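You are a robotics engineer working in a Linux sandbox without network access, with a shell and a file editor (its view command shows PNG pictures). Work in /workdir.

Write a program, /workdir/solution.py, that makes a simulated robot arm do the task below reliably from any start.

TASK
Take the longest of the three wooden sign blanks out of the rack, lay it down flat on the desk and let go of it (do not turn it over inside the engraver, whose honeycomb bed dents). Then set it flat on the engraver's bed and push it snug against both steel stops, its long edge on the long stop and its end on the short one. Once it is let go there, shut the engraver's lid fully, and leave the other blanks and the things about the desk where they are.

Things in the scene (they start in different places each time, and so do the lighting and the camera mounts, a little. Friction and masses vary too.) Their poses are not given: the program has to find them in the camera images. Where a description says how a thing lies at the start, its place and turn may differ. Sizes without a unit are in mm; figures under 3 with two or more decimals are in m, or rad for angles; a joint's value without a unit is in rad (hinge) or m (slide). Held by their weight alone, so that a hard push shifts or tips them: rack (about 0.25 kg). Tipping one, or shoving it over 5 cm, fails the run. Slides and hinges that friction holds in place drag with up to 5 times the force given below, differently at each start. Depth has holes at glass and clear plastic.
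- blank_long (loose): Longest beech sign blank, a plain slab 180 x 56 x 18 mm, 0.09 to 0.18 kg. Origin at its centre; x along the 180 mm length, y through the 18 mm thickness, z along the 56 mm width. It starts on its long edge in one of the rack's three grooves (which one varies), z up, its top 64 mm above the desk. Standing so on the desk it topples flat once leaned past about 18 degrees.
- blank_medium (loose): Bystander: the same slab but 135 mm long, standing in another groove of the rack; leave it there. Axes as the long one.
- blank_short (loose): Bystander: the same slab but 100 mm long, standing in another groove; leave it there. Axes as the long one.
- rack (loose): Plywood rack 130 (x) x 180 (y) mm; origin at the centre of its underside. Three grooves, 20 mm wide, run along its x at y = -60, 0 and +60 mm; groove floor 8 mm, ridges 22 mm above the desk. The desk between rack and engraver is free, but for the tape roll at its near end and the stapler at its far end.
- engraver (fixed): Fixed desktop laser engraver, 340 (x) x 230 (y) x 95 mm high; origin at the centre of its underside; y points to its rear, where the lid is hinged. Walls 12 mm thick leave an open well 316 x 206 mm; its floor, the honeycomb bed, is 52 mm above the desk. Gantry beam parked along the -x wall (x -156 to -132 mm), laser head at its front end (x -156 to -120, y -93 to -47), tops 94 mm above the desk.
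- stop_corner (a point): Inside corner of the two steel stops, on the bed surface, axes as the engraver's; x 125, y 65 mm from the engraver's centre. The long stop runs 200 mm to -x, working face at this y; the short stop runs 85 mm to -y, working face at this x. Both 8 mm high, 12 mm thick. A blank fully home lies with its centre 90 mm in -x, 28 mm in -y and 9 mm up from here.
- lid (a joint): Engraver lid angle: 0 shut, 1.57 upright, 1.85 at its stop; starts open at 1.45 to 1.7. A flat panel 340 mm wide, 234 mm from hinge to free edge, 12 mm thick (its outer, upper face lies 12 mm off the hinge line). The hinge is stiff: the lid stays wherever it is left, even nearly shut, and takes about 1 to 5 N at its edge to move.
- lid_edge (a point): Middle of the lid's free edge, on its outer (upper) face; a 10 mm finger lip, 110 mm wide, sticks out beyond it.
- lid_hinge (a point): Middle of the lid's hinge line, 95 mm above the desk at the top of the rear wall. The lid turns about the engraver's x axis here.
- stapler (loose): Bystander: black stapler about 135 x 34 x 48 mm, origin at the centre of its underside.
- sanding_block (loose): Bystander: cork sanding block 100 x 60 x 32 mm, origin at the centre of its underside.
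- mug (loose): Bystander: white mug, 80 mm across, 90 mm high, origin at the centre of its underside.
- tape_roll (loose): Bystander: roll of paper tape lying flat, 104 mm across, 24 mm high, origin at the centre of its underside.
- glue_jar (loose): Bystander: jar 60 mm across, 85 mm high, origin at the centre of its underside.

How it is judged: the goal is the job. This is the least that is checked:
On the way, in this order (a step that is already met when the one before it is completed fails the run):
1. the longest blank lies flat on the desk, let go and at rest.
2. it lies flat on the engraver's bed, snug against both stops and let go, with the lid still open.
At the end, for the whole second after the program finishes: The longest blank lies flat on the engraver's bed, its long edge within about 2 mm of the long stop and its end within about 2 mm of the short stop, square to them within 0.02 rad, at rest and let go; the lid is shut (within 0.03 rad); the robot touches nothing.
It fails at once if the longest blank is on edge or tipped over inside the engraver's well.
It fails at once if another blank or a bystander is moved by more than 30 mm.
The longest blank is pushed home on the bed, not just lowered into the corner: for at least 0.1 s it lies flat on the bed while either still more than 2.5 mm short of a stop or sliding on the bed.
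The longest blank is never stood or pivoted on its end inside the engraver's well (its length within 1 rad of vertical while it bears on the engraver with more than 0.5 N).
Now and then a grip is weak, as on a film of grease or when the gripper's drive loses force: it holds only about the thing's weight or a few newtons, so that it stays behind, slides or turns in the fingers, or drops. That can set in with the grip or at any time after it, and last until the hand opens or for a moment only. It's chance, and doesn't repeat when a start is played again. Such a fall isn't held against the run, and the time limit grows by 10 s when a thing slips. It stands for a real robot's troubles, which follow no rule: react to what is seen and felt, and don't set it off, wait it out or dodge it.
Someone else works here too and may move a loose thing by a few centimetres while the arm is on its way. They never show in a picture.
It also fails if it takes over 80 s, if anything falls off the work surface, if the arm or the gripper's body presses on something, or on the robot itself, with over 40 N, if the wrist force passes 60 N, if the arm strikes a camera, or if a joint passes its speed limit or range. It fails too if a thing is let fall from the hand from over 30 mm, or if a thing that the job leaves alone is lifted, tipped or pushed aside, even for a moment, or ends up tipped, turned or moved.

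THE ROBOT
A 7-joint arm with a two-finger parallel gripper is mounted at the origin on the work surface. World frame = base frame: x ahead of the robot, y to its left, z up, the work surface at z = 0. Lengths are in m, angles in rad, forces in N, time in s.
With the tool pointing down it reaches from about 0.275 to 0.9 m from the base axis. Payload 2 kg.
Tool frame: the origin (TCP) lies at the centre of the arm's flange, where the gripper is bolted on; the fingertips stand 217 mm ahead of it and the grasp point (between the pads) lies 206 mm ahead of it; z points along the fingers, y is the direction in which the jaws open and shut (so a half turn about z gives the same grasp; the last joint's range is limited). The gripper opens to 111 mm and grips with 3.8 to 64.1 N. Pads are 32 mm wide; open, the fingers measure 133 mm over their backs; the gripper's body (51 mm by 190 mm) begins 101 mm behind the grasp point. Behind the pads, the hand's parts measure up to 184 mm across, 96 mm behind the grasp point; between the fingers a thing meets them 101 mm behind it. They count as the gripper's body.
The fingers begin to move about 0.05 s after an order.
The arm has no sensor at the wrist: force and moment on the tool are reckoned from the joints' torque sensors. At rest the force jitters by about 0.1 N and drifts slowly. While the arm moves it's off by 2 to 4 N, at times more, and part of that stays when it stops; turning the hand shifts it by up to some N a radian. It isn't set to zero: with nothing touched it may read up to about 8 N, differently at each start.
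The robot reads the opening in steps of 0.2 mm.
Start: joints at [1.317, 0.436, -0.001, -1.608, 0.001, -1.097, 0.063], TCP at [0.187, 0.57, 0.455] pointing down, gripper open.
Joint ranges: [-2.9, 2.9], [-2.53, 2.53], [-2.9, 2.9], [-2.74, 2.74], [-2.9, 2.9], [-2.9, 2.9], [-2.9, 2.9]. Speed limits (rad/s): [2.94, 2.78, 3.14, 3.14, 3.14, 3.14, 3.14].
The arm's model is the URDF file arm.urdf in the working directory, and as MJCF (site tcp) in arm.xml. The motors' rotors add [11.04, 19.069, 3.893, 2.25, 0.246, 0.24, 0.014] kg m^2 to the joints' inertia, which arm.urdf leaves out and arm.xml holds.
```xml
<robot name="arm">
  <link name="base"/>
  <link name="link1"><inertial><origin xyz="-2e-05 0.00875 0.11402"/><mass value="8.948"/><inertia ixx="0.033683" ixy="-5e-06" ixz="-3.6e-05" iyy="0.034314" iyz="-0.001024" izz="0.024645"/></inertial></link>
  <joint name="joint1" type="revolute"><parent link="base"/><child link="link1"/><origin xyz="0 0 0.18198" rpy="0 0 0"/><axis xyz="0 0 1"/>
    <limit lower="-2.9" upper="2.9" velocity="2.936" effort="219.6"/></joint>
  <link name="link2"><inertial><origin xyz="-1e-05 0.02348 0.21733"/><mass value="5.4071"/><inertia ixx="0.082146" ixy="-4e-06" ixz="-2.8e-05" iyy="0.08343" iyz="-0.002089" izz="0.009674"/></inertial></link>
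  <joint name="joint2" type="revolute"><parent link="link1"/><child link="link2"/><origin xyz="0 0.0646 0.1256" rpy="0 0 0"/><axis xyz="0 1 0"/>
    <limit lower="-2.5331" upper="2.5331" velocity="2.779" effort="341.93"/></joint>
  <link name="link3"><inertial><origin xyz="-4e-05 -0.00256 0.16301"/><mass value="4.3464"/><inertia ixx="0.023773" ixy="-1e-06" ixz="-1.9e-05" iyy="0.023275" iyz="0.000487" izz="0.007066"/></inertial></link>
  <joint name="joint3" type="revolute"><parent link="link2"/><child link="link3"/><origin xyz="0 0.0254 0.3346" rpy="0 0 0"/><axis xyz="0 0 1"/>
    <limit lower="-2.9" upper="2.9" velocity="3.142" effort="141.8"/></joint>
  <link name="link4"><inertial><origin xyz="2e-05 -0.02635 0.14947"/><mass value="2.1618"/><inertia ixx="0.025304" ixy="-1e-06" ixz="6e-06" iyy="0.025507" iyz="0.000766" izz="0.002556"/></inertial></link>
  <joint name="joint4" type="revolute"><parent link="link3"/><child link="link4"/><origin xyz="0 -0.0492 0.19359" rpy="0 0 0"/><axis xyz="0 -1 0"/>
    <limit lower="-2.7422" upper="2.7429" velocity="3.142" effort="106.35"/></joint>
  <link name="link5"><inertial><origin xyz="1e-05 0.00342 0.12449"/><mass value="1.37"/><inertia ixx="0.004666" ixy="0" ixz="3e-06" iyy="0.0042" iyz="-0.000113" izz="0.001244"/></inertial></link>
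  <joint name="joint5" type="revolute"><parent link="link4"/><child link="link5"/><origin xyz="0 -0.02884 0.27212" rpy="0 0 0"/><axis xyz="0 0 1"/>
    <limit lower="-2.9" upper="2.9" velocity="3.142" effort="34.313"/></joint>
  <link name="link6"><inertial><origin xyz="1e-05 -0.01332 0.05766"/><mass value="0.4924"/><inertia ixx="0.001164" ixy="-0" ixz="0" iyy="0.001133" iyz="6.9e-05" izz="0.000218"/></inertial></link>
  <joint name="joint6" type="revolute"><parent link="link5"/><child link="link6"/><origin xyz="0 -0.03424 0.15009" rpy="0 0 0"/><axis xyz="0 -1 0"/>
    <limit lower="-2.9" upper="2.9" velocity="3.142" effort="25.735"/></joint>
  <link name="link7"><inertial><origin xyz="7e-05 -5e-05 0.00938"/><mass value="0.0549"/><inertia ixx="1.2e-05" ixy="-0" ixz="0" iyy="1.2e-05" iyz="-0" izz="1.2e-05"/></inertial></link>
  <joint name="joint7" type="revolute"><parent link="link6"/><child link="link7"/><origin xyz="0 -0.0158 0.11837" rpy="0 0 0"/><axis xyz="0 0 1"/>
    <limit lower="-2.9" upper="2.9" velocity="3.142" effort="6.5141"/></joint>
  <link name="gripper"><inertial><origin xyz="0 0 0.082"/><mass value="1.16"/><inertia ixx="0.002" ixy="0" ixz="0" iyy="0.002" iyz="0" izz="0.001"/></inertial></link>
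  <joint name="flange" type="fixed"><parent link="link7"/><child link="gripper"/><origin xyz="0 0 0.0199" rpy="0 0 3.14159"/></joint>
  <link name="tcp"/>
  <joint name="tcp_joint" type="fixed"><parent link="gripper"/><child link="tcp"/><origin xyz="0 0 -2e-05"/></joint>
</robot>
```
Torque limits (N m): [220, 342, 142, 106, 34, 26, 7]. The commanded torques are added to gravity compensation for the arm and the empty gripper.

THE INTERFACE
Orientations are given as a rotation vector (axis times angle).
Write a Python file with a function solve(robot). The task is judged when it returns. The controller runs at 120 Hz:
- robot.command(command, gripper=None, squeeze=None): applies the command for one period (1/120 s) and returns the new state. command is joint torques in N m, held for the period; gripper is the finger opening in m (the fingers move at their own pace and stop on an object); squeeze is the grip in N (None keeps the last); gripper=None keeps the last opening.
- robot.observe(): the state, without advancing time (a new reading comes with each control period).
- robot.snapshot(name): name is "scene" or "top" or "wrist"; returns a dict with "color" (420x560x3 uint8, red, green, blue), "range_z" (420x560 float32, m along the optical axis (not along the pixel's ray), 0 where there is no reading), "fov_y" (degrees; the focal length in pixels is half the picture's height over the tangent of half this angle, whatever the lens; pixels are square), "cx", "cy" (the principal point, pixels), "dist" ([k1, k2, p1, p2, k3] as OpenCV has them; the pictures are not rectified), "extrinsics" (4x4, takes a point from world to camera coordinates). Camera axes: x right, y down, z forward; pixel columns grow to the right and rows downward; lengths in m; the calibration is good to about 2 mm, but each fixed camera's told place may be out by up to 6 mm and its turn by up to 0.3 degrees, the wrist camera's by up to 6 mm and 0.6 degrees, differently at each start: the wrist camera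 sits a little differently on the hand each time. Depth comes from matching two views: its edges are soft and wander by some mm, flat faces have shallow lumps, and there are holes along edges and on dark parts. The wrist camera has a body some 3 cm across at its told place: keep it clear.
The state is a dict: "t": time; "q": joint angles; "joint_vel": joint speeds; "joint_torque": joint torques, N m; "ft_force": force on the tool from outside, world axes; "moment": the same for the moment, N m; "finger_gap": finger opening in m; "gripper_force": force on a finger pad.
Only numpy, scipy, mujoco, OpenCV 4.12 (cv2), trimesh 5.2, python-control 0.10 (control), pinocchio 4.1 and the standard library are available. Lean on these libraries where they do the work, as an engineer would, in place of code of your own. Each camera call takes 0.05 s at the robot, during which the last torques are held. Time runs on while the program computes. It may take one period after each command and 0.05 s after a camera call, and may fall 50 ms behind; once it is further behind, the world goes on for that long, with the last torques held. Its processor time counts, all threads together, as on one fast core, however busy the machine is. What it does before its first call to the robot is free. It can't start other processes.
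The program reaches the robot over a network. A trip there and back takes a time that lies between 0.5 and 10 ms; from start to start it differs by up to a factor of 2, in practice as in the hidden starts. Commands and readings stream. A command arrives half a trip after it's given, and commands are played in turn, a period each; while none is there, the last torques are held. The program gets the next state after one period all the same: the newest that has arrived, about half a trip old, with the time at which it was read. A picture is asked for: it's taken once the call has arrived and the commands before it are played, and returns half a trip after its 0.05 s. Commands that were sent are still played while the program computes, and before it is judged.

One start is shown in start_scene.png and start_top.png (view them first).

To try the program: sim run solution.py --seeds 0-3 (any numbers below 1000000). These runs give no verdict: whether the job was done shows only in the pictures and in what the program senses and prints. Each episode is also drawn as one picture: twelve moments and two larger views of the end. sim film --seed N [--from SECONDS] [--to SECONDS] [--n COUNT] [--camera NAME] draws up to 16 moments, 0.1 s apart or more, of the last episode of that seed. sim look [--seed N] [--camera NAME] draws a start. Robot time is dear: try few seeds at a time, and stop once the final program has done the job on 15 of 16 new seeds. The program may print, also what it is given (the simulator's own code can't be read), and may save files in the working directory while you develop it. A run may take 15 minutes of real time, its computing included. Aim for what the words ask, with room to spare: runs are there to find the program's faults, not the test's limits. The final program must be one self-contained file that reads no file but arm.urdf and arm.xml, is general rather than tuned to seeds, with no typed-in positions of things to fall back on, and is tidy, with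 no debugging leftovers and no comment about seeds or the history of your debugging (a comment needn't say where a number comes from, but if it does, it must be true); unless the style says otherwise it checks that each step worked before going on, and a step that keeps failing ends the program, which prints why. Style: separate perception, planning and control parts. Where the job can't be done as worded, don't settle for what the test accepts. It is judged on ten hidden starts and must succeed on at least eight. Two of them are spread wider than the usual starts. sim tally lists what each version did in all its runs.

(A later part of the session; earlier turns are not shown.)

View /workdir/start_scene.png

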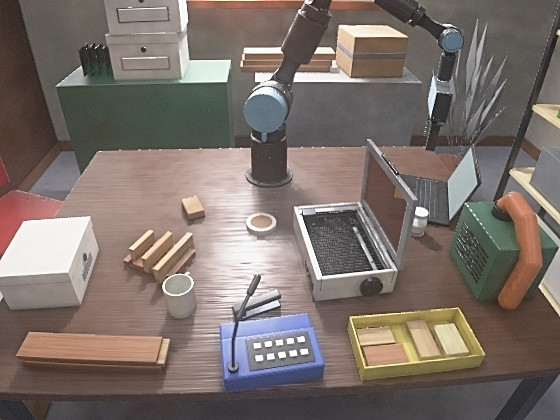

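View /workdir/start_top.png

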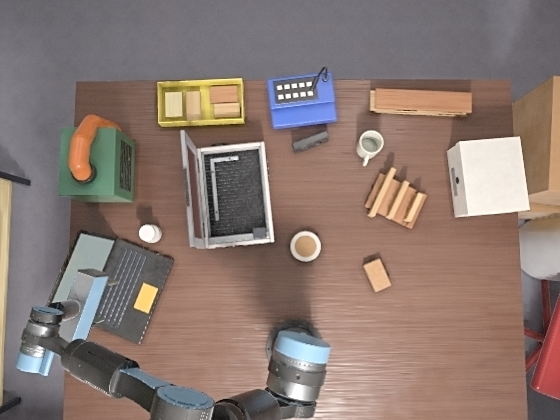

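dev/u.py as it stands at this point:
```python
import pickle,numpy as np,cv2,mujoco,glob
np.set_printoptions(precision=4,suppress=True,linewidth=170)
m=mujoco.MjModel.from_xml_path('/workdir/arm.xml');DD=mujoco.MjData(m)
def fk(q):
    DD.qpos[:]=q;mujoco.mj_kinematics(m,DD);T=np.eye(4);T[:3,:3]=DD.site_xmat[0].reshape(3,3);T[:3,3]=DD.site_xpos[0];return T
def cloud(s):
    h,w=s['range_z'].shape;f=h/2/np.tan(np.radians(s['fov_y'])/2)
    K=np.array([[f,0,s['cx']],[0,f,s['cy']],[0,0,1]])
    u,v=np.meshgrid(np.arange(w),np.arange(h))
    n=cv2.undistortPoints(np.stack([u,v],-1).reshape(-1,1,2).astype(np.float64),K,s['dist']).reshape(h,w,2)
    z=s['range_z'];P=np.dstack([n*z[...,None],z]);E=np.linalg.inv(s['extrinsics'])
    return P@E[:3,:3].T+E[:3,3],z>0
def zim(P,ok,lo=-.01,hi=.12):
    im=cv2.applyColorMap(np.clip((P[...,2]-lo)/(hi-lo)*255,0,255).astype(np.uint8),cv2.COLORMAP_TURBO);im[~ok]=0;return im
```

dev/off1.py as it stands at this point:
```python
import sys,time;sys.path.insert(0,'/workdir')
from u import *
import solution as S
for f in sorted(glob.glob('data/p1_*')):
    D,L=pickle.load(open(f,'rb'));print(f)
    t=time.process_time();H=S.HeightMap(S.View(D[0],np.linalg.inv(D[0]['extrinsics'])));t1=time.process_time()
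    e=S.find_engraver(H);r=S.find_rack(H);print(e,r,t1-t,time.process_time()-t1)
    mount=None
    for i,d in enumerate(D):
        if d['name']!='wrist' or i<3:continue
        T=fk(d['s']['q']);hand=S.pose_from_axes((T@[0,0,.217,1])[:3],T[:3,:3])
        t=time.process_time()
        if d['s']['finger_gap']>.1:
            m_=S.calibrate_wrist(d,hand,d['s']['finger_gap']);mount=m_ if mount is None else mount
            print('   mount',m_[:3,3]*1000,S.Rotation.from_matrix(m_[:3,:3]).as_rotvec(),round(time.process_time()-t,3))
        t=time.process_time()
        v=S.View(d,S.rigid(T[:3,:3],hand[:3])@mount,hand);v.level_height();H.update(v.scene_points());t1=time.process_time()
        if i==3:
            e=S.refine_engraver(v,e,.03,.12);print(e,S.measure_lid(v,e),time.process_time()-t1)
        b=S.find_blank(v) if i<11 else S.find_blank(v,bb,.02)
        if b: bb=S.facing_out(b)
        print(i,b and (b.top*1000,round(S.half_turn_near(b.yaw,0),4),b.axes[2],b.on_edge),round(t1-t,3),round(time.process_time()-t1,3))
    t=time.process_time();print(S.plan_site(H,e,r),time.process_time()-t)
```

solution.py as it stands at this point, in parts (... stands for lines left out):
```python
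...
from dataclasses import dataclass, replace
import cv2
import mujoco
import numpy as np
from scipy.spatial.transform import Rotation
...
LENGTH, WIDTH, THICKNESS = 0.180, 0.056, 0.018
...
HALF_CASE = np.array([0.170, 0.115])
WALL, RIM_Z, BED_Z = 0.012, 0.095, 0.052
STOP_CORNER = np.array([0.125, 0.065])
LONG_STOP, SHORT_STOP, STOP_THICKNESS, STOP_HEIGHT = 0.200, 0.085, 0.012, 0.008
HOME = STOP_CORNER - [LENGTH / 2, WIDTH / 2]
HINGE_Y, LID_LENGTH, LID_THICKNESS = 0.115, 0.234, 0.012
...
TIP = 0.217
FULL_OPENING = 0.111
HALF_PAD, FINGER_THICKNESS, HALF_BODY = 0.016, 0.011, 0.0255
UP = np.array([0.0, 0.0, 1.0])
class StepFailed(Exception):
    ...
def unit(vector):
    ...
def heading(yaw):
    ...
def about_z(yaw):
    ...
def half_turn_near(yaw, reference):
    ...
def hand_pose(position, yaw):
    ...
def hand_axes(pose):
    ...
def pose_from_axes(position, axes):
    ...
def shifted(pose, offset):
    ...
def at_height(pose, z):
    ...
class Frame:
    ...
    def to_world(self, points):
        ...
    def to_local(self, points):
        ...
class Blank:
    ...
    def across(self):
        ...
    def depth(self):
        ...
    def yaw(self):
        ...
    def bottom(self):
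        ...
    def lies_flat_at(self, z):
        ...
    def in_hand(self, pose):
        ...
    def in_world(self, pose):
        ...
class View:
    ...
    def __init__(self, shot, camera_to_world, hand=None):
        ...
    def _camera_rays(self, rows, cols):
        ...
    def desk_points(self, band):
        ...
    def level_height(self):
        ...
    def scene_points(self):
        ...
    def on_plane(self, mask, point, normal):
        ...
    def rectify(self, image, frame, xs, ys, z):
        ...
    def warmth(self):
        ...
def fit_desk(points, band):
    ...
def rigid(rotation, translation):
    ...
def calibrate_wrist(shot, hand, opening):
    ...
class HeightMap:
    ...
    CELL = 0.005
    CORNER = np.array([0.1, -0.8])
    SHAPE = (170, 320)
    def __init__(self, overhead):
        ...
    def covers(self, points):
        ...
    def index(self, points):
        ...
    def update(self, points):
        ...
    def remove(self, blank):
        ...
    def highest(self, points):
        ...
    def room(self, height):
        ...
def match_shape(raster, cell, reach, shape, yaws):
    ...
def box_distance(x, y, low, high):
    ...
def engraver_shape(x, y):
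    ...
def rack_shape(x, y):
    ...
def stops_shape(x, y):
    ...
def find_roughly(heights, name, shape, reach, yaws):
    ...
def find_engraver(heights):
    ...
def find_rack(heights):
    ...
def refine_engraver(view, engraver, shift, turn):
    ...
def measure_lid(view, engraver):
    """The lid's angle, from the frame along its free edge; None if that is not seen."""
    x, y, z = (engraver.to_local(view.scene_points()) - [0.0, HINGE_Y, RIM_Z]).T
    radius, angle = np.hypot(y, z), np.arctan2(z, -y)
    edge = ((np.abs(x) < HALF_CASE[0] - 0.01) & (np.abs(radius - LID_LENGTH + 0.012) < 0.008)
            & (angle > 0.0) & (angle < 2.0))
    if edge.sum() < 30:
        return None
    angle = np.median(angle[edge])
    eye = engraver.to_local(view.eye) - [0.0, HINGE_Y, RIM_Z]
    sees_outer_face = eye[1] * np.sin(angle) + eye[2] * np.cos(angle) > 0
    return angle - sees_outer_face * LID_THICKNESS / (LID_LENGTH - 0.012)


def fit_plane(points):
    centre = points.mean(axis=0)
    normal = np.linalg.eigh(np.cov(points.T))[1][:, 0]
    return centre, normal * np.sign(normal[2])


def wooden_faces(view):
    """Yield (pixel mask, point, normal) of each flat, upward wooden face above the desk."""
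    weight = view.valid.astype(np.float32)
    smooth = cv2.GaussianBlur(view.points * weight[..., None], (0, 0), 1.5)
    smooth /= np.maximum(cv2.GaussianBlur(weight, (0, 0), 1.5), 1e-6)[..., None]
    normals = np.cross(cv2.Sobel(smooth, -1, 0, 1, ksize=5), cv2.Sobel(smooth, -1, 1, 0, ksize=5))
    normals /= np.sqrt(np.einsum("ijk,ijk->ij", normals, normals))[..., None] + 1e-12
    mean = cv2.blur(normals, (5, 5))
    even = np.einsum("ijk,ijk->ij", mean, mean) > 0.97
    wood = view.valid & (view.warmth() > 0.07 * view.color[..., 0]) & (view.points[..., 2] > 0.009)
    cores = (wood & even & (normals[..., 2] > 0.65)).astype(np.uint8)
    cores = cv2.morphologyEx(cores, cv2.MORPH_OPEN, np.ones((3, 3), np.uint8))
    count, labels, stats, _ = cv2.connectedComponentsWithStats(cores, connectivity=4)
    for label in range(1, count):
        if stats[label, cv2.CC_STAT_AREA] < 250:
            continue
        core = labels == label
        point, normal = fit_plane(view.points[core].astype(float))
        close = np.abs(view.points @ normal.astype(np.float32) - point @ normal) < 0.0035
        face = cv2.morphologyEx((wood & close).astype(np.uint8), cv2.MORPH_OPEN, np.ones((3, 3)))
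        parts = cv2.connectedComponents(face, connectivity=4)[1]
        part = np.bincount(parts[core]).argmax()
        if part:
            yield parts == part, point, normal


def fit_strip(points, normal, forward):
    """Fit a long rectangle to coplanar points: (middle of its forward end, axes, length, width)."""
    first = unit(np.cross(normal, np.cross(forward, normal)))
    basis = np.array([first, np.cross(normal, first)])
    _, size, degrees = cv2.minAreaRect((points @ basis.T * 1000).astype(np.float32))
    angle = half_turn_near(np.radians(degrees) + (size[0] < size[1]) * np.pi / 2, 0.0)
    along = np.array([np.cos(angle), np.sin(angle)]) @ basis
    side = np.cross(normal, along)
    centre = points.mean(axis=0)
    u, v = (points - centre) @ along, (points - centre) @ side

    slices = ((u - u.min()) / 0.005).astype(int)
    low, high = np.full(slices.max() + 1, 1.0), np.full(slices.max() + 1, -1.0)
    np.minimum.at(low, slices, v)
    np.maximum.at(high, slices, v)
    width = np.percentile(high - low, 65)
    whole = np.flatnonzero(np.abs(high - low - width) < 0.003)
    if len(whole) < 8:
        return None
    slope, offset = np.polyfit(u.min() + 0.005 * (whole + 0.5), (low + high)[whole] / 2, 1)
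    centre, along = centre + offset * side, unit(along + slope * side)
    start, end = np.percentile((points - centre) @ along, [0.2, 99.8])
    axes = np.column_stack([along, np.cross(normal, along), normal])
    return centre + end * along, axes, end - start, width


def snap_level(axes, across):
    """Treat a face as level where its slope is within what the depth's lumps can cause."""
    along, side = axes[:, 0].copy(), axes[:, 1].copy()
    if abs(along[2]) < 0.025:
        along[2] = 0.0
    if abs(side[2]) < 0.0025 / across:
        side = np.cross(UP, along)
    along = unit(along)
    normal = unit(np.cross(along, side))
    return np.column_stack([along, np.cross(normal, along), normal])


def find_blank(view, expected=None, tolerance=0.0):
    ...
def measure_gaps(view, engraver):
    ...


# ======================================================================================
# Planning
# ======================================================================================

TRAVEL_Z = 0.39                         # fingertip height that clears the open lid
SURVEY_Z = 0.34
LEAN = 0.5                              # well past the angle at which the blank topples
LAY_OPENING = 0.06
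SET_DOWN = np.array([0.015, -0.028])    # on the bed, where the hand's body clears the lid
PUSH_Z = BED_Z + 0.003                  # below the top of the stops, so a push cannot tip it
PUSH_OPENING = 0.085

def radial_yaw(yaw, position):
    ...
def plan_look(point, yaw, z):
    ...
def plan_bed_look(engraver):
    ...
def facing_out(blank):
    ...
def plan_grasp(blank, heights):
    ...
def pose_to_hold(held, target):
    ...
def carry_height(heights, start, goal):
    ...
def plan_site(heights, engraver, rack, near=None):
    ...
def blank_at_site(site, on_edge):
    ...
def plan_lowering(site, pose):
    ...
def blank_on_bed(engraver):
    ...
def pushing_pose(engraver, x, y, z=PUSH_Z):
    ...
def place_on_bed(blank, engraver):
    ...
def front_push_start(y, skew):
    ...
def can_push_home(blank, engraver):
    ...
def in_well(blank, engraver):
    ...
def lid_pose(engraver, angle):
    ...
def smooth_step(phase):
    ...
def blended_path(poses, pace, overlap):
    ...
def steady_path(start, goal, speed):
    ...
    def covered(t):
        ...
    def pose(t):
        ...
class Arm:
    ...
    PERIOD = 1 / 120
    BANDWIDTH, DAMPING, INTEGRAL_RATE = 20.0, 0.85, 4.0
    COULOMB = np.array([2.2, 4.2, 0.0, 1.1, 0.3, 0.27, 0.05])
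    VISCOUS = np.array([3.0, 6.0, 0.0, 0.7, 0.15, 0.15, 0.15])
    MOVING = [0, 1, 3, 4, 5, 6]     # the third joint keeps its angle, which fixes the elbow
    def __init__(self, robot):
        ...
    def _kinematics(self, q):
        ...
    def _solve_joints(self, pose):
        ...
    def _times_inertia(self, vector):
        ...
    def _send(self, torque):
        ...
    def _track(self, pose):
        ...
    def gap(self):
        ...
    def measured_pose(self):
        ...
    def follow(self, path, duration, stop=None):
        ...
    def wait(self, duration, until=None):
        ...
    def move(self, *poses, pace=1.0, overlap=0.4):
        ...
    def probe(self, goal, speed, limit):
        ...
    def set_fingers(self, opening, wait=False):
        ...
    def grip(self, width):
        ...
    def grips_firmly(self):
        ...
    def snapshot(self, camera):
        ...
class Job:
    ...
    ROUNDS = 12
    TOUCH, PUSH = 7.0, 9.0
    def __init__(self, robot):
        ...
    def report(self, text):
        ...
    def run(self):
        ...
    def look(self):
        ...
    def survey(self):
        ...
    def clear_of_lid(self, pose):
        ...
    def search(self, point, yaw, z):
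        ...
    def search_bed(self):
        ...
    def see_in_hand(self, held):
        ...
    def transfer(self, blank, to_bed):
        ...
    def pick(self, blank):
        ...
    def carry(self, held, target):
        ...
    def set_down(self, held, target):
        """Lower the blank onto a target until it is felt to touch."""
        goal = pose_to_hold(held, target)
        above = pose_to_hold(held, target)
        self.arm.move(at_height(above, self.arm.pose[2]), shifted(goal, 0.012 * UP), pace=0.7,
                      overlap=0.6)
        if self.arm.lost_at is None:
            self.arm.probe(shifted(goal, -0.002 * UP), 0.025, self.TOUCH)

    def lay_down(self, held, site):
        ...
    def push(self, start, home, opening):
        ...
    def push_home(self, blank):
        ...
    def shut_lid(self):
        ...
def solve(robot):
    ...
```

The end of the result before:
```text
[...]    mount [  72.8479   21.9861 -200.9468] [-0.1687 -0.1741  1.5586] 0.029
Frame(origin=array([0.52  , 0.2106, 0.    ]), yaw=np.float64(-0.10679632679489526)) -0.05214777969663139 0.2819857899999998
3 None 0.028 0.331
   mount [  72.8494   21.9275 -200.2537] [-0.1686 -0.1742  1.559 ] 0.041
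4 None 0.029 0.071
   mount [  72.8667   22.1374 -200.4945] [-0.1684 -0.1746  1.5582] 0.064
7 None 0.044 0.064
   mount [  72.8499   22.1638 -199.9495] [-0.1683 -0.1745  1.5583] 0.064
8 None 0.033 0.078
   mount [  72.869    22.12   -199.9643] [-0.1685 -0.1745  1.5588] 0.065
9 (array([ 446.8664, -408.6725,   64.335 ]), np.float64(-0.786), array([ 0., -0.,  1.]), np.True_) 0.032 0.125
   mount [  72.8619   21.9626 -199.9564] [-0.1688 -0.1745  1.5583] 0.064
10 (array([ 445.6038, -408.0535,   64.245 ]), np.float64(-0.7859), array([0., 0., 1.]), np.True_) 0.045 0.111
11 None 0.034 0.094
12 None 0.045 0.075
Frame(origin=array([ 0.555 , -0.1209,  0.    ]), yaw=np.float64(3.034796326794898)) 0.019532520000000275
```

```bash
cd /workdir; cat > dev/off2.py <<'E'
import sys,time;sys.path.insert(0,'/workdir')
from u import *
import solution as S
o=[]
for f,ii in zip(sorted(glob.glob('data/p1_*')),[(3,7,8),(7,8,11)]):
    D,L=pickle.load(open(f,'rb'));mount=None;row=[]
    for i in ii:
        d=D[i];T=fk(d['s']['q']);hand=S.pose_from_axes((T@[0,0,.217,1])[:3],T[:3,:3])
        if mount is None:mount=S.calibrate_wrist(d,hand,d['s']['finger_gap'])
        v=S.View(d,S.rigid(T[:3,:3],hand[:3])@mount,hand);v.level_height();im=d['color'][...,::-1].copy();print(i)
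        for m_,p,n in S.wooden_faces(v):
            s=S.fit_strip(v.on_plane(m_,p,n),n,T[:3,0]);print('  ',p,n,m_.sum(),s and np.array(s[2:]))
            cv2.drawContours(im,cv2.findContours(m_.astype(np.uint8),cv2.RETR_LIST,cv2.CHAIN_APPROX_NONE)[0],-1,(0,255,0))
        row.append(im)
    o.append(np.hstack(row))
cv2.imwrite('pics/m.png',np.vstack(o))
E
python dev/off2.py
```

View /workdir/pics/m.png

```text
3
   [ 0.5586 -0.1868  0.0218] [0.0102 0.0219 0.9997] 1377 [0.126  0.0231]
   [0.367  0.0171 0.0244] [0.0063 0.0025 1.    ] 1106 [0.0807 0.0379]
   [ 0.3188 -0.2473  0.0322] [-0.0103 -0.028   0.9996] 1132 None
7
   [ 0.5561 -0.1856  0.0218] [0.0047 0.0636 0.998 ] 1731 [0.1256 0.0204]
   [ 0.5482 -0.2413  0.022 ] [-0.0072 -0.0231  0.9997] 2434 [0.1229 0.0312]
   [ 0.5398 -0.3041  0.0222] [-0.0015  0.0137  0.9999] 2257 [0.1309 0.0268]
   [ 0.378  -0.003   0.0245] [-0.0091  0.003   1.    ] 2266 None
8
   [ 0.5387 -0.3247  0.064 ] [0.0032 0.0227 0.9997] 3324 [0.176  0.0146]
   [ 0.5753 -0.2095  0.0641] [-0.0014  0.0567  0.9984] 1963 [0.0866 0.0174]
   [ 0.5495 -0.2287  0.0221] [-0.0021  0.0029  1.    ] 4474 [0.1276 0.0321]
   [ 0.5376 -0.2908  0.022 ] [ 0.001  -0.0075  1.    ] 4927 [0.1297 0.037 ]
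   [ 0.5348 -0.3435  0.0221] [0.0026 0.0105 0.9999] 2346 [0.1261 0.0181]
   [ 0.5445 -0.266   0.064 ] [-0.0011  0.0081  1.    ] 1869 [0.096  0.0151]
7
   [ 0.5033 -0.3542  0.0222] [0.018  0.0256 0.9995] 1844 [0.1293 0.0234]
   [ 0.3813 -0.0293  0.0246] [-0.0005 -0.0002  1.    ] 2841 None
8
   [ 0.5052 -0.3553  0.022 ] [-0.0069 -0.0056  1.    ] 2612 [0.1279 0.0213]
   [ 0.4924 -0.3674  0.0643] [0.0147 0.017  0.9997] 2547 [0.1314 0.0168]
   [ 0.449  -0.3806  0.0221] [0.0001 0.0099 1.    ] 2231 [0.1031 0.0268]
11
   [ 0.5377 -0.3882  0.0218] [0.0282 0.0328 0.9991] 1122 None
   [ 0.5227 -0.399   0.0643] [-0.0002  0.0075  1.    ] 1479 [0.0424 0.0176]
   [ 0.481  -0.3304  0.0221] [0.0059 0.0025 1.    ] 2315 [0.0749 0.0232]
   [ 0.4882 -0.4241  0.0221] [ 0.0212 -0.0029  0.9998] 1850 [0.0791 0.0217]
   [ 0.5012 -0.4619  0.0643] [ 0.0073 -0.0222  0.9997] 890 None
```

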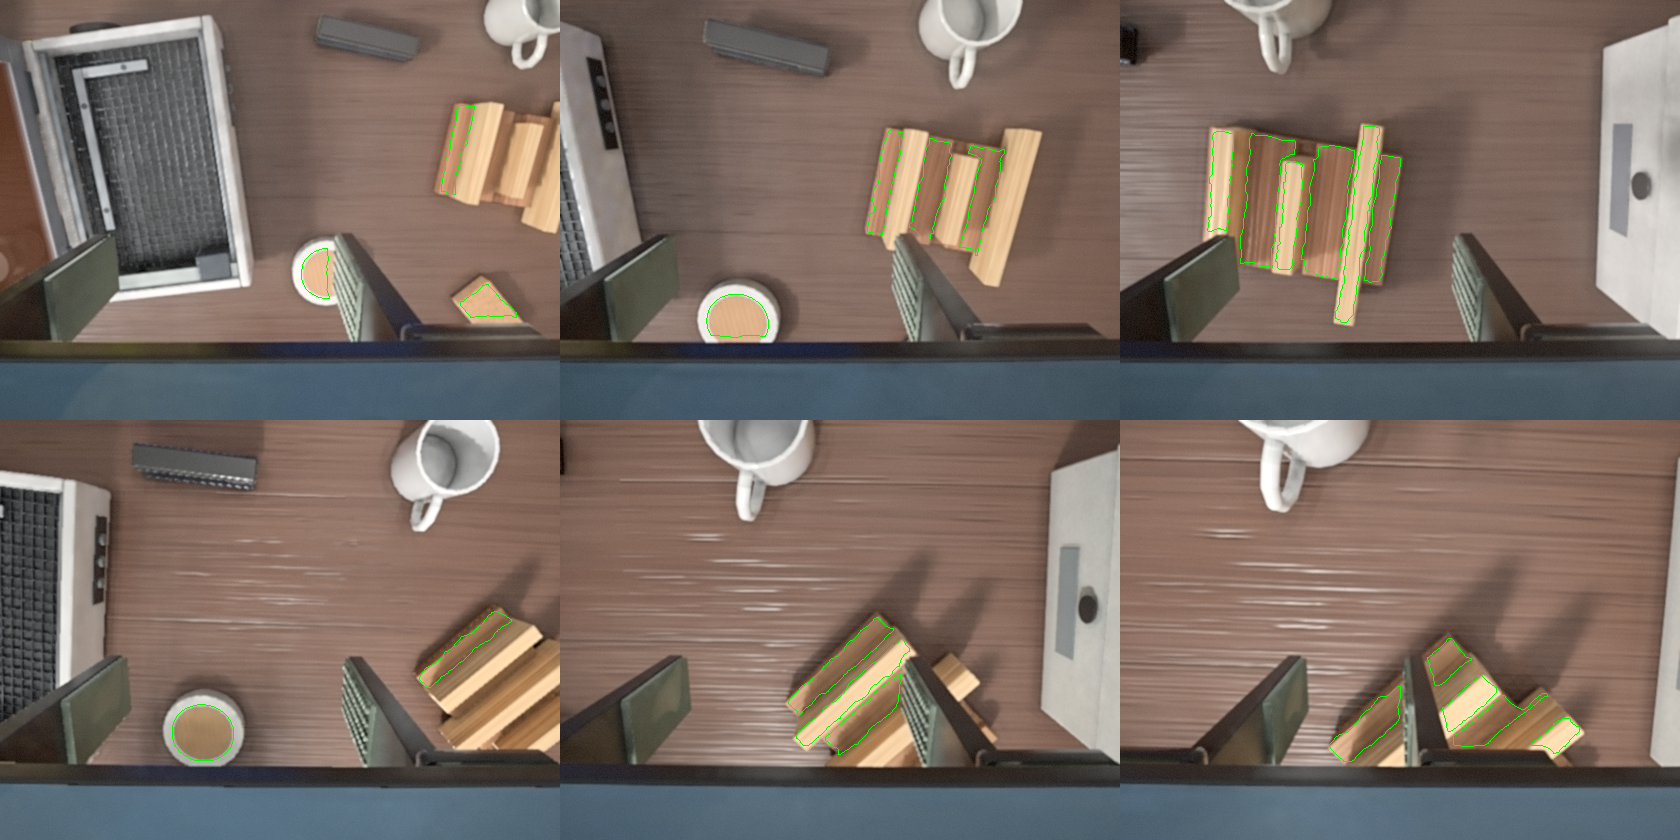

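```bash
cd /workdir; python - <<'E'
s=open('solution.py').read()
def rep(a,b):
    global s
    assert s.count(a)==1,a
    s=s.replace(a,b)
rep('''    centre = points.mean(axis=0)
    normal = np.linalg.eigh(np.cov(points.T))[1][:, 0]
    return centre, normal * np.sign(normal[2])
''','''    """(point, upward normal); it tends to level in a direction that the points hardly span."""
    spread = np.cov(points.T)
    slope = np.linalg.solve(spread[:2, :2] + 0.002 ** 2 * np.eye(2), spread[:2, 2])
    return points.mean(axis=0), unit(np.r_[-slope, 1.0])
''')
rep('''    cores = (wood & even & (normals[..., 2] > 0.65)).astype(np.uint8)
    cores = cv2.morphologyEx(cores, cv2.MORPH_OPEN, np.ones((3, 3), np.uint8))
''','''    height = np.where(view.valid, smooth[..., 2], np.float32(0.0))
    summit = height > cv2.dilate(height, np.ones((5, 5), np.uint8)) - 0.002     # narrow faces
    cores = (wood & (summit | even & (normals[..., 2] > 0.65))).astype(np.uint8)
    cores = cv2.morphologyEx(cores, cv2.MORPH_OPEN, np.ones((2, 2), np.uint8))
''')
rep("& (angle > 0.0) & (angle < 2.0))","& (angle > 0.03) & (angle < 2.0))")
rep("        above = pose_to_hold(held, target)\n","")
rep("at_height(above, self.arm.pose[2]), shifted(goal","at_height(goal, self.arm.pose[2]), shifted(goal")
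rep("SURVEY_Z = 0.34","SURVEY_Z = 0.30")
open('solution.py','w').write(s)
E
python dev/off2.py; python dev/off1.py | grep -v mount
cat > dev/rec.py <<'E'
import sys,os,pickle,traceback,numpy as np
sys.path.insert(0,'/workdir')
import solution as S
class W:
    def __init__(s,r): s.r=r;s.log=[];s.shots=[];s.job=None
    def observe(s): return s.r.observe()
    def command(s,c,gripper=None,squeeze=None):
        x=s.r.command(c,gripper=gripper,squeeze=squeeze);s.log.append((x,s.job.arm.pose,gripper,squeeze,c));return x
    def snapshot(s,n):
        x=s.r.snapshot(n);y=dict(x);y['s']=s.r.observe();y['name']=n;s.shots.append(y);return x
def solve(robot):
    w=W(robot);J=S.Job
    class J2(J):
        def __init__(s,r): J.__init__(s,r);w.job=s
    S.Job=J2
    try: S.solve(w)
    except Exception: traceback.print_exc(file=sys.stdout)
    j=w.job;f=f'/workdir/data/r_{os.getpid()}.pkl';print(f)
    pickle.dump(dict(log=w.log,shots=w.shots,mount=j.mount,eng=j.engraver,rack=j.rack),open(f,'wb'))
E
```

View /workdir/pics/m.png

```text
3
   [ 0.5493 -0.2044  0.0645] [-0.1131 -0.8522  0.5108] 614 None
   [ 0.5545 -0.1862  0.0218] [0.0065 0.0303 0.9995] 1378 [0.126  0.0232]
   [ 0.5697 -0.253   0.0225] [ 0.0051 -0.2472  0.969 ] 887 [0.1136 0.0215]
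   [ 0.5368 -0.2641  0.0661] [-0.1374 -0.819   0.5571] 441 [0.3876 0.0765]
   [ 0.4743 -0.3073  0.0711] [-0.0167 -0.8064  0.5911] 327 [62.2981 -2.    ]
   [0.5272 0.1553 0.4226] [-0.5941 -0.2128  0.7757] 544 [0.0393 0.006 ]
   [0.3651 0.0145 0.0245] [0.0039 0.0067 1.    ] 1106 [0.0807 0.0379]
   [ 0.318  -0.2494  0.0321] [-0.0031 -0.0222  0.9997] 1146 None
   [0.5406 0.0223 0.5098] [-0.0375 -0.0163  0.9992] 1046 None
   [0.5456 0.0282 0.5258] [-0.0111 -0.0003  0.9999] 1763 None
   [0.5457 0.1032 0.526 ] [-0.0573  0.0004  0.9984] 3445 [0.0515 0.0033]
7
   [ 0.5531 -0.1851  0.0218] [-0.0004  0.0367  0.9993] 1714 [0.1256 0.0203]
   [ 0.5363 -0.3234  0.0636] [-0.0202 -0.1013  0.9947] 2085 [0.1755 0.0164]
   [ 0.5597 -0.206   0.0641] [-0.0153 -0.0791  0.9968] 1325 [0.1082 0.0155]
   [ 0.5482 -0.2433  0.0219] [-0.0109 -0.0331  0.9994] 2423 [0.1226 0.0312]
   [ 0.5397 -0.3053  0.0222] [-0.0008  0.017   0.9999] 2257 [0.1309 0.0268]
   [ 0.5379 -0.2637  0.0645] [-0.1544 -0.885   0.4392] 752 [0.1324 0.0611]
   [ 0.5501 -0.045   0.3521] [-0.2726  0.7335  0.6227] 1029 [0.1187 0.0228]
   [ 0.5578 -0.0433  0.3766] [-0.3899  0.6477  0.6545] 2131 [32.9213 -2.    ]
   [ 0.3754 -0.0041  0.0245] [-0.011   0.0006  0.9999] 2267 None
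   [ 0.5726 -0.1779  0.4094] [-0.0417 -0.0239  0.9988] 1186 None
   [ 0.5772 -0.1599  0.4255] [-0.018   0.0055  0.9998] 3340 [0.051  0.0033]
   [ 0.5751 -0.0813  0.4257] [-0.5294  0.0127  0.8483] 1548 None
8
   [ 0.5357 -0.3253  0.0649] [0.0851 0.73   0.6781] 2356 [0.1783 0.0179]
   [ 0.5738 -0.2104  0.0638] [-0.0204 -0.0707  0.9973] 1994 [0.0861 0.0169]
   [ 0.5494 -0.23    0.0219] [-0.0044 -0.0005  1.    ] 4475 [0.1277 0.0322]
   [ 0.5369 -0.2916  0.022 ] [ 0.001  -0.0033  1.    ] 4926 [0.1298 0.0369]
   [ 0.5317 -0.3453  0.0218] [-0.0121 -0.0726  0.9973] 2387 [0.1261 0.0185]
   [ 0.5426 -0.2665  0.0637] [-0.011  -0.0678  0.9976] 1878 [0.0963 0.0149]
   [ 0.5607 -0.2747  0.2766] [-0.3009  0.7102  0.6365] 1387 [17.0858 -2.    ]
   [ 0.5711 -0.4016  0.3089] [-0.0542  0.0221  0.9983] 1042 None
   [ 0.5761 -0.3751  0.3256] [-0.7139 -0.0139  0.7001] 4879 [0.0673 0.013 ]
   [ 0.5756 -0.3246  0.3249] [-0.4633  0.1471  0.8739] 993 None
7
   [ 0.5027 -0.3539  0.0221] [0.0061 0.0107 0.9999] 1824 [0.1288 0.0232]
   [ 0.3791 -0.0306  0.0246] [-0.0024 -0.0019  1.    ] 2841 None
   [ 0.4041 -0.4597  0.0589] [-0.3863 -0.4707  0.7933] 242 None
   [ 0.5727 -0.1771  0.4103] [-0.7169 -0.0888  0.6915] 2258 [0.0749 0.0157]
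   [ 0.5749 -0.0746  0.4267] [-0.0091 -0.0067  0.9999] 1434 None
   [ 0.5771 -0.1562  0.4264] [-0.0107 -0.0051  0.9999] 3356 [0.0523 0.0034]
8
   [ 0.5047 -0.3548  0.0219] [-0.007  -0.0009  1.    ] 2623 [0.1281 0.0214]
   [ 0.4905 -0.3668  0.0644] [-0.5196 -0.5144  0.6822] 1570 [0.1364 0.0214]
   [ 0.4475 -0.3816  0.0221] [-0.0028  0.0065  1.    ] 2229 [0.1031 0.0268]
   [ 0.4402 -0.4013  0.0639] [-0.0287 -0.0051  0.9996] 763 None
   [ 0.5715 -0.3992  0.3104] [-0.8207 -0.0374  0.5701] 4283 None
   [ 0.5756 -0.3221  0.326 ] [-0.0493  0.0854  0.9951] 990 None
   [ 0.576  -0.3751  0.3261] [-0.0162 -0.0104  0.9998] 4109 [0.0638 0.0033]
11
   [ 0.5383 -0.3892  0.0219] [0.0109 0.019  0.9998] 1115 None
   [ 0.5228 -0.4002  0.0641] [-0.0405 -0.0355  0.9986] 1503 [0.043  0.0183]
   [ 0.4814 -0.3305  0.022 ] [0.0076 0.0057 1.    ] 2319 [0.075  0.0232]
   [ 0.4877 -0.4258  0.0221] [ 0.0163 -0.0049  0.9999] 1851 [0.0791 0.0217]
   [ 0.5016 -0.4625  0.0645] [-0.5453 -0.4996  0.6731] 506 [0.056  0.0258]
   [ 0.5694 -0.2925  0.2193] [-0.745   0.0458  0.6654] 1815 None
   [ 0.5718 -0.3722  0.2194] [-0.0089  0.0079  0.9999] 1454 None
   [ 0.575  -0.3091  0.2353] [-0.0265  0.0415  0.9988] 1779 None
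   [ 0.577  -0.3772  0.2356] [-0.0255 -0.0042  0.9997] 4530 [0.0664 0.0033]
data/p1_1559.pkl
Frame(origin=array([0.5325, 0.2525, 0.    ]), yaw=np.float64(0.10920367320510493)) Frame(origin=array([ 0.5425, -0.2575,  0.    ]), yaw=np.float64(-0.13079632679489528)) 0.08981386000000002 0.027539329999999973
Frame(origin=array([0.5339, 0.2423, 0.    ]), yaw=np.float64(0.12120367320510496)) None 0.29452787
3 None 0.031 0.346
4 None 0.029 0.101
7 (array([ 530.1274, -321.5892,   63.6513]), np.float64(-0.1509), array([ 0., -0.,  1.]), np.True_) 0.032 0.205
8 (array([ 529.9846, -321.1895,   61.2786]), np.float64(-0.14), array([ 0.0259, -0.7345,  0.6781]), np.True_) 0.033 0.185
9 (array([ 529.9336, -324.5458,   63.7739]), np.float64(-0.1578), array([ 0., -0.,  1.]), np.True_) 0.033 0.171
10 (array([ 528.5345, -322.8862,   63.8191]), np.float64(-0.1546), array([0., 0., 1.]), np.True_) 0.032 0.199
11 (array([ 531.0265, -322.8927,   63.5579]), np.float64(-0.1565), array([ 0.    , -0.1885,  0.9821]), np.True_) 0.046 0.121
12 (array([ 530.1007, -324.2285,   63.6933]), np.float64(-0.1574), array([0.0296, 0.4191, 0.9075]), np.True_) 0.01 0.051
Frame(origin=array([0.5558, 0.0503, 0.    ]), yaw=np.float64(3.262796326794898)) 0.023611119999999985
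data/p1_1560.pkl
Frame(origin=array([0.5325, 0.2025, 0.    ]), yaw=np.float64(-0.13079632679489528)) Frame(origin=array([ 0.4525, -0.4075,  0.    ]), yaw=np.float64(-0.7307963267948958)) 0.021775509999999887 0.028299290000000088
Frame(origin=array([0.52  , 0.2106, 0.    ]), yaw=np.float64(-0.10679632679489526)) None 0.33471693999999985
3 None 0.033 0.389
4 None 0.043 0.157
7 None 0.045 0.185
8 None 0.045 0.169
9 (array([ 446.8321, -408.634 ,   64.2037]), np.float64(-0.7861), array([ 0., -0.,  1.]), np.True_) 0.046 0.232
10 (array([ 445.7274, -407.7726,   64.0351]), np.float64(-0.7877), array([0., 0., 1.]), np.True_) 0.032 0.26
11 None 0.045 0.058
12 None 0.01 0.041
Frame(origin=array([ 0.555 , -0.1209,  0.    ]), yaw=np.float64(3.034796326794898)) 0.02086411999999971
```

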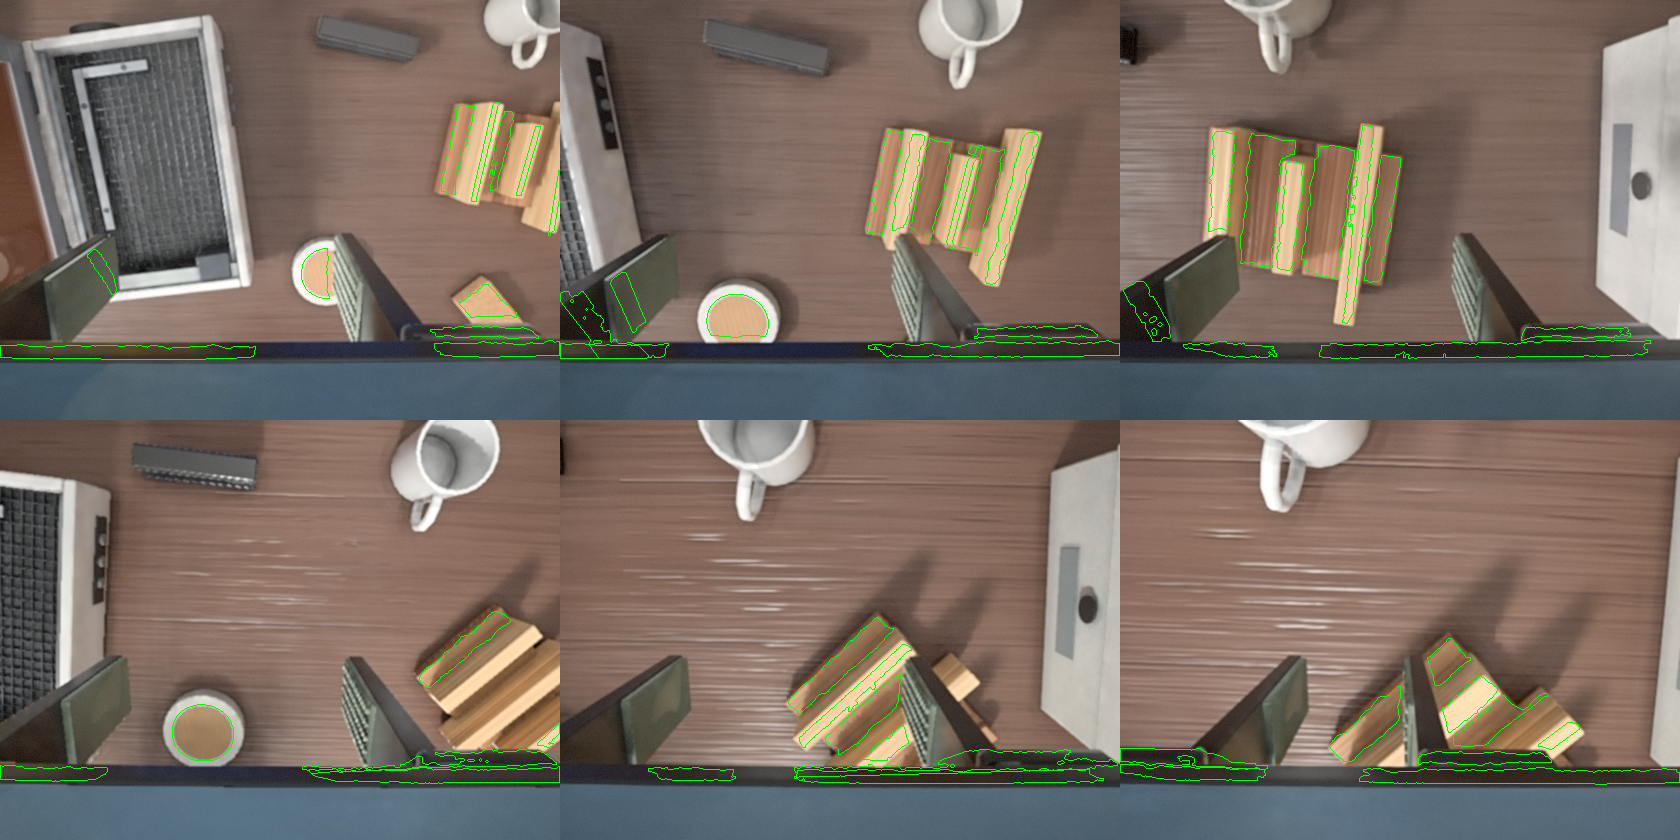

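```bash
cd /workdir; python - <<'E'
s=open('solution.py').read()
def rep(a,b):
    global s
    assert s.count(a)==1,a
    s=s.replace(a,b)
rep('''    spread = np.cov(points.T)
    slope = np.linalg.solve(spread[:2, :2] + 0.002 ** 2 * np.eye(2), spread[:2, 2])
    return points.mean(axis=0), unit(np.r_[-slope, 1.0])
''','''    centre, normal = np.median(points, axis=0), UP
    for _ in range(4):
        residual = np.abs((points - centre) @ normal)
        inliers = points[residual < max(3 * np.median(residual), 0.001)]
        spread = np.cov(inliers.T)
        slope = np.linalg.solve(spread[:2, :2] + 0.002 ** 2 * np.eye(2), spread[:2, 2])
        centre, normal = inliers.mean(axis=0), unit(np.r_[-slope, 1.0])
    return centre, normal
''')
rep('''    wood = view.valid & (view.warmth() > 0.07 * view.color[..., 0]) & (view.points[..., 2] > 0.009)
''','''    wood = view.valid & (view.warmth() > 14) & (view.color[..., 0] > 60)
    wood &= view.points[..., 2] > 0.009
''')
rep("    cores = (wood & (summit","    steady = np.abs(view.points[..., 2] - height) < 0.002\n    cores = (wood & steady & (summit")
rep("0.0025 / across","0.004 / across")
rep("    whole = np.flatnonzero(np.abs(high - low - width) < 0.003)","    whole = np.flatnonzero((np.abs(high - low - width) < 0.003) & (high > low))")
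open('solution.py','w').write(s)
E
python dev/off2.py | awk '$3>0.05'; python dev/off1.py | grep -v mount
```

```text
   [0.5406 0.0201 0.5099] [-0.0132 -0.0236  0.9996] 824 None
   [0.5456 0.0246 0.5249] [-0.0131  0.0026  0.9999] 880 None
   [0.5457 0.1067 0.5254] [-0.0301 -0.0012  0.9995] 1850 [0.0387 0.0025]
data/p1_1559.pkl
Frame(origin=array([0.5325, 0.2525, 0.    ]), yaw=np.float64(0.10920367320510493)) Frame(origin=array([ 0.5425, -0.2575,  0.    ]), yaw=np.float64(-0.13079632679489528)) 0.13988650000000002 0.027413739999999964
Frame(origin=array([0.5339, 0.2423, 0.    ]), yaw=np.float64(0.12120367320510496)) None 0.33214880999999985
3 None 0.028 0.385
4 None 0.045 0.08
7 (array([ 530.1699, -321.2112,   63.8394]), np.float64(-0.1494), array([ 0., -0.,  1.]), np.True_) 0.033 0.172
8 (array([ 531.0744, -323.5773,   63.9452]), np.float64(-0.1561), array([ 0., -0.,  1.]), np.True_) 0.032 0.171
9 (array([ 529.9384, -324.6041,   63.8606]), np.float64(-0.1585), array([ 0., -0.,  1.]), np.True_) 0.033 0.171
10 (array([ 528.4686, -322.9801,   63.9547]), np.float64(-0.1546), array([0., 0., 1.]), np.True_) 0.033 0.159
11 (array([ 531.1398, -323.4256,   63.9377]), np.float64(-0.1567), array([ 0., -0.,  1.]), np.True_) 0.045 0.148
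12 (array([ 530.466 , -323.5943,   64.0525]), np.float64(-0.1462), array([ 0., -0.,  1.]), np.True_) 0.009 0.042
Frame(origin=array([0.5558, 0.0503, 0.    ]), yaw=np.float64(3.262796326794898)) 0.02049962999999977
data/p1_1560.pkl
Frame(origin=array([0.5325, 0.2025, 0.    ]), yaw=np.float64(-0.13079632679489528)) Frame(origin=array([ 0.4525, -0.4075,  0.    ]), yaw=np.float64(-0.7307963267948958)) 0.021482209999999835 0.025935280000000116
Frame(origin=array([0.52  , 0.2106, 0.    ]), yaw=np.float64(-0.10679632679489526)) None 0.33455767000000014
3 None 0.041 0.368
4 None 0.038 0.081
7 None 0.032 0.14
8 None 0.046 0.152
9 (array([ 446.8562, -408.6466,   64.2496]), np.float64(-0.786), array([ 0., -0.,  1.]), np.True_) 0.034 0.216
10 (array([ 445.6472, -407.9452,   64.1886]), np.float64(-0.7865), array([0., 0., 1.]), np.True_) 0.033 0.158
11 None 0.033 0.127
12 None 0.038 0.034
Frame(origin=array([ 0.555 , -0.1209,  0.    ]), yaw=np.float64(3.034796326794898)) 0.022269529999999982
```

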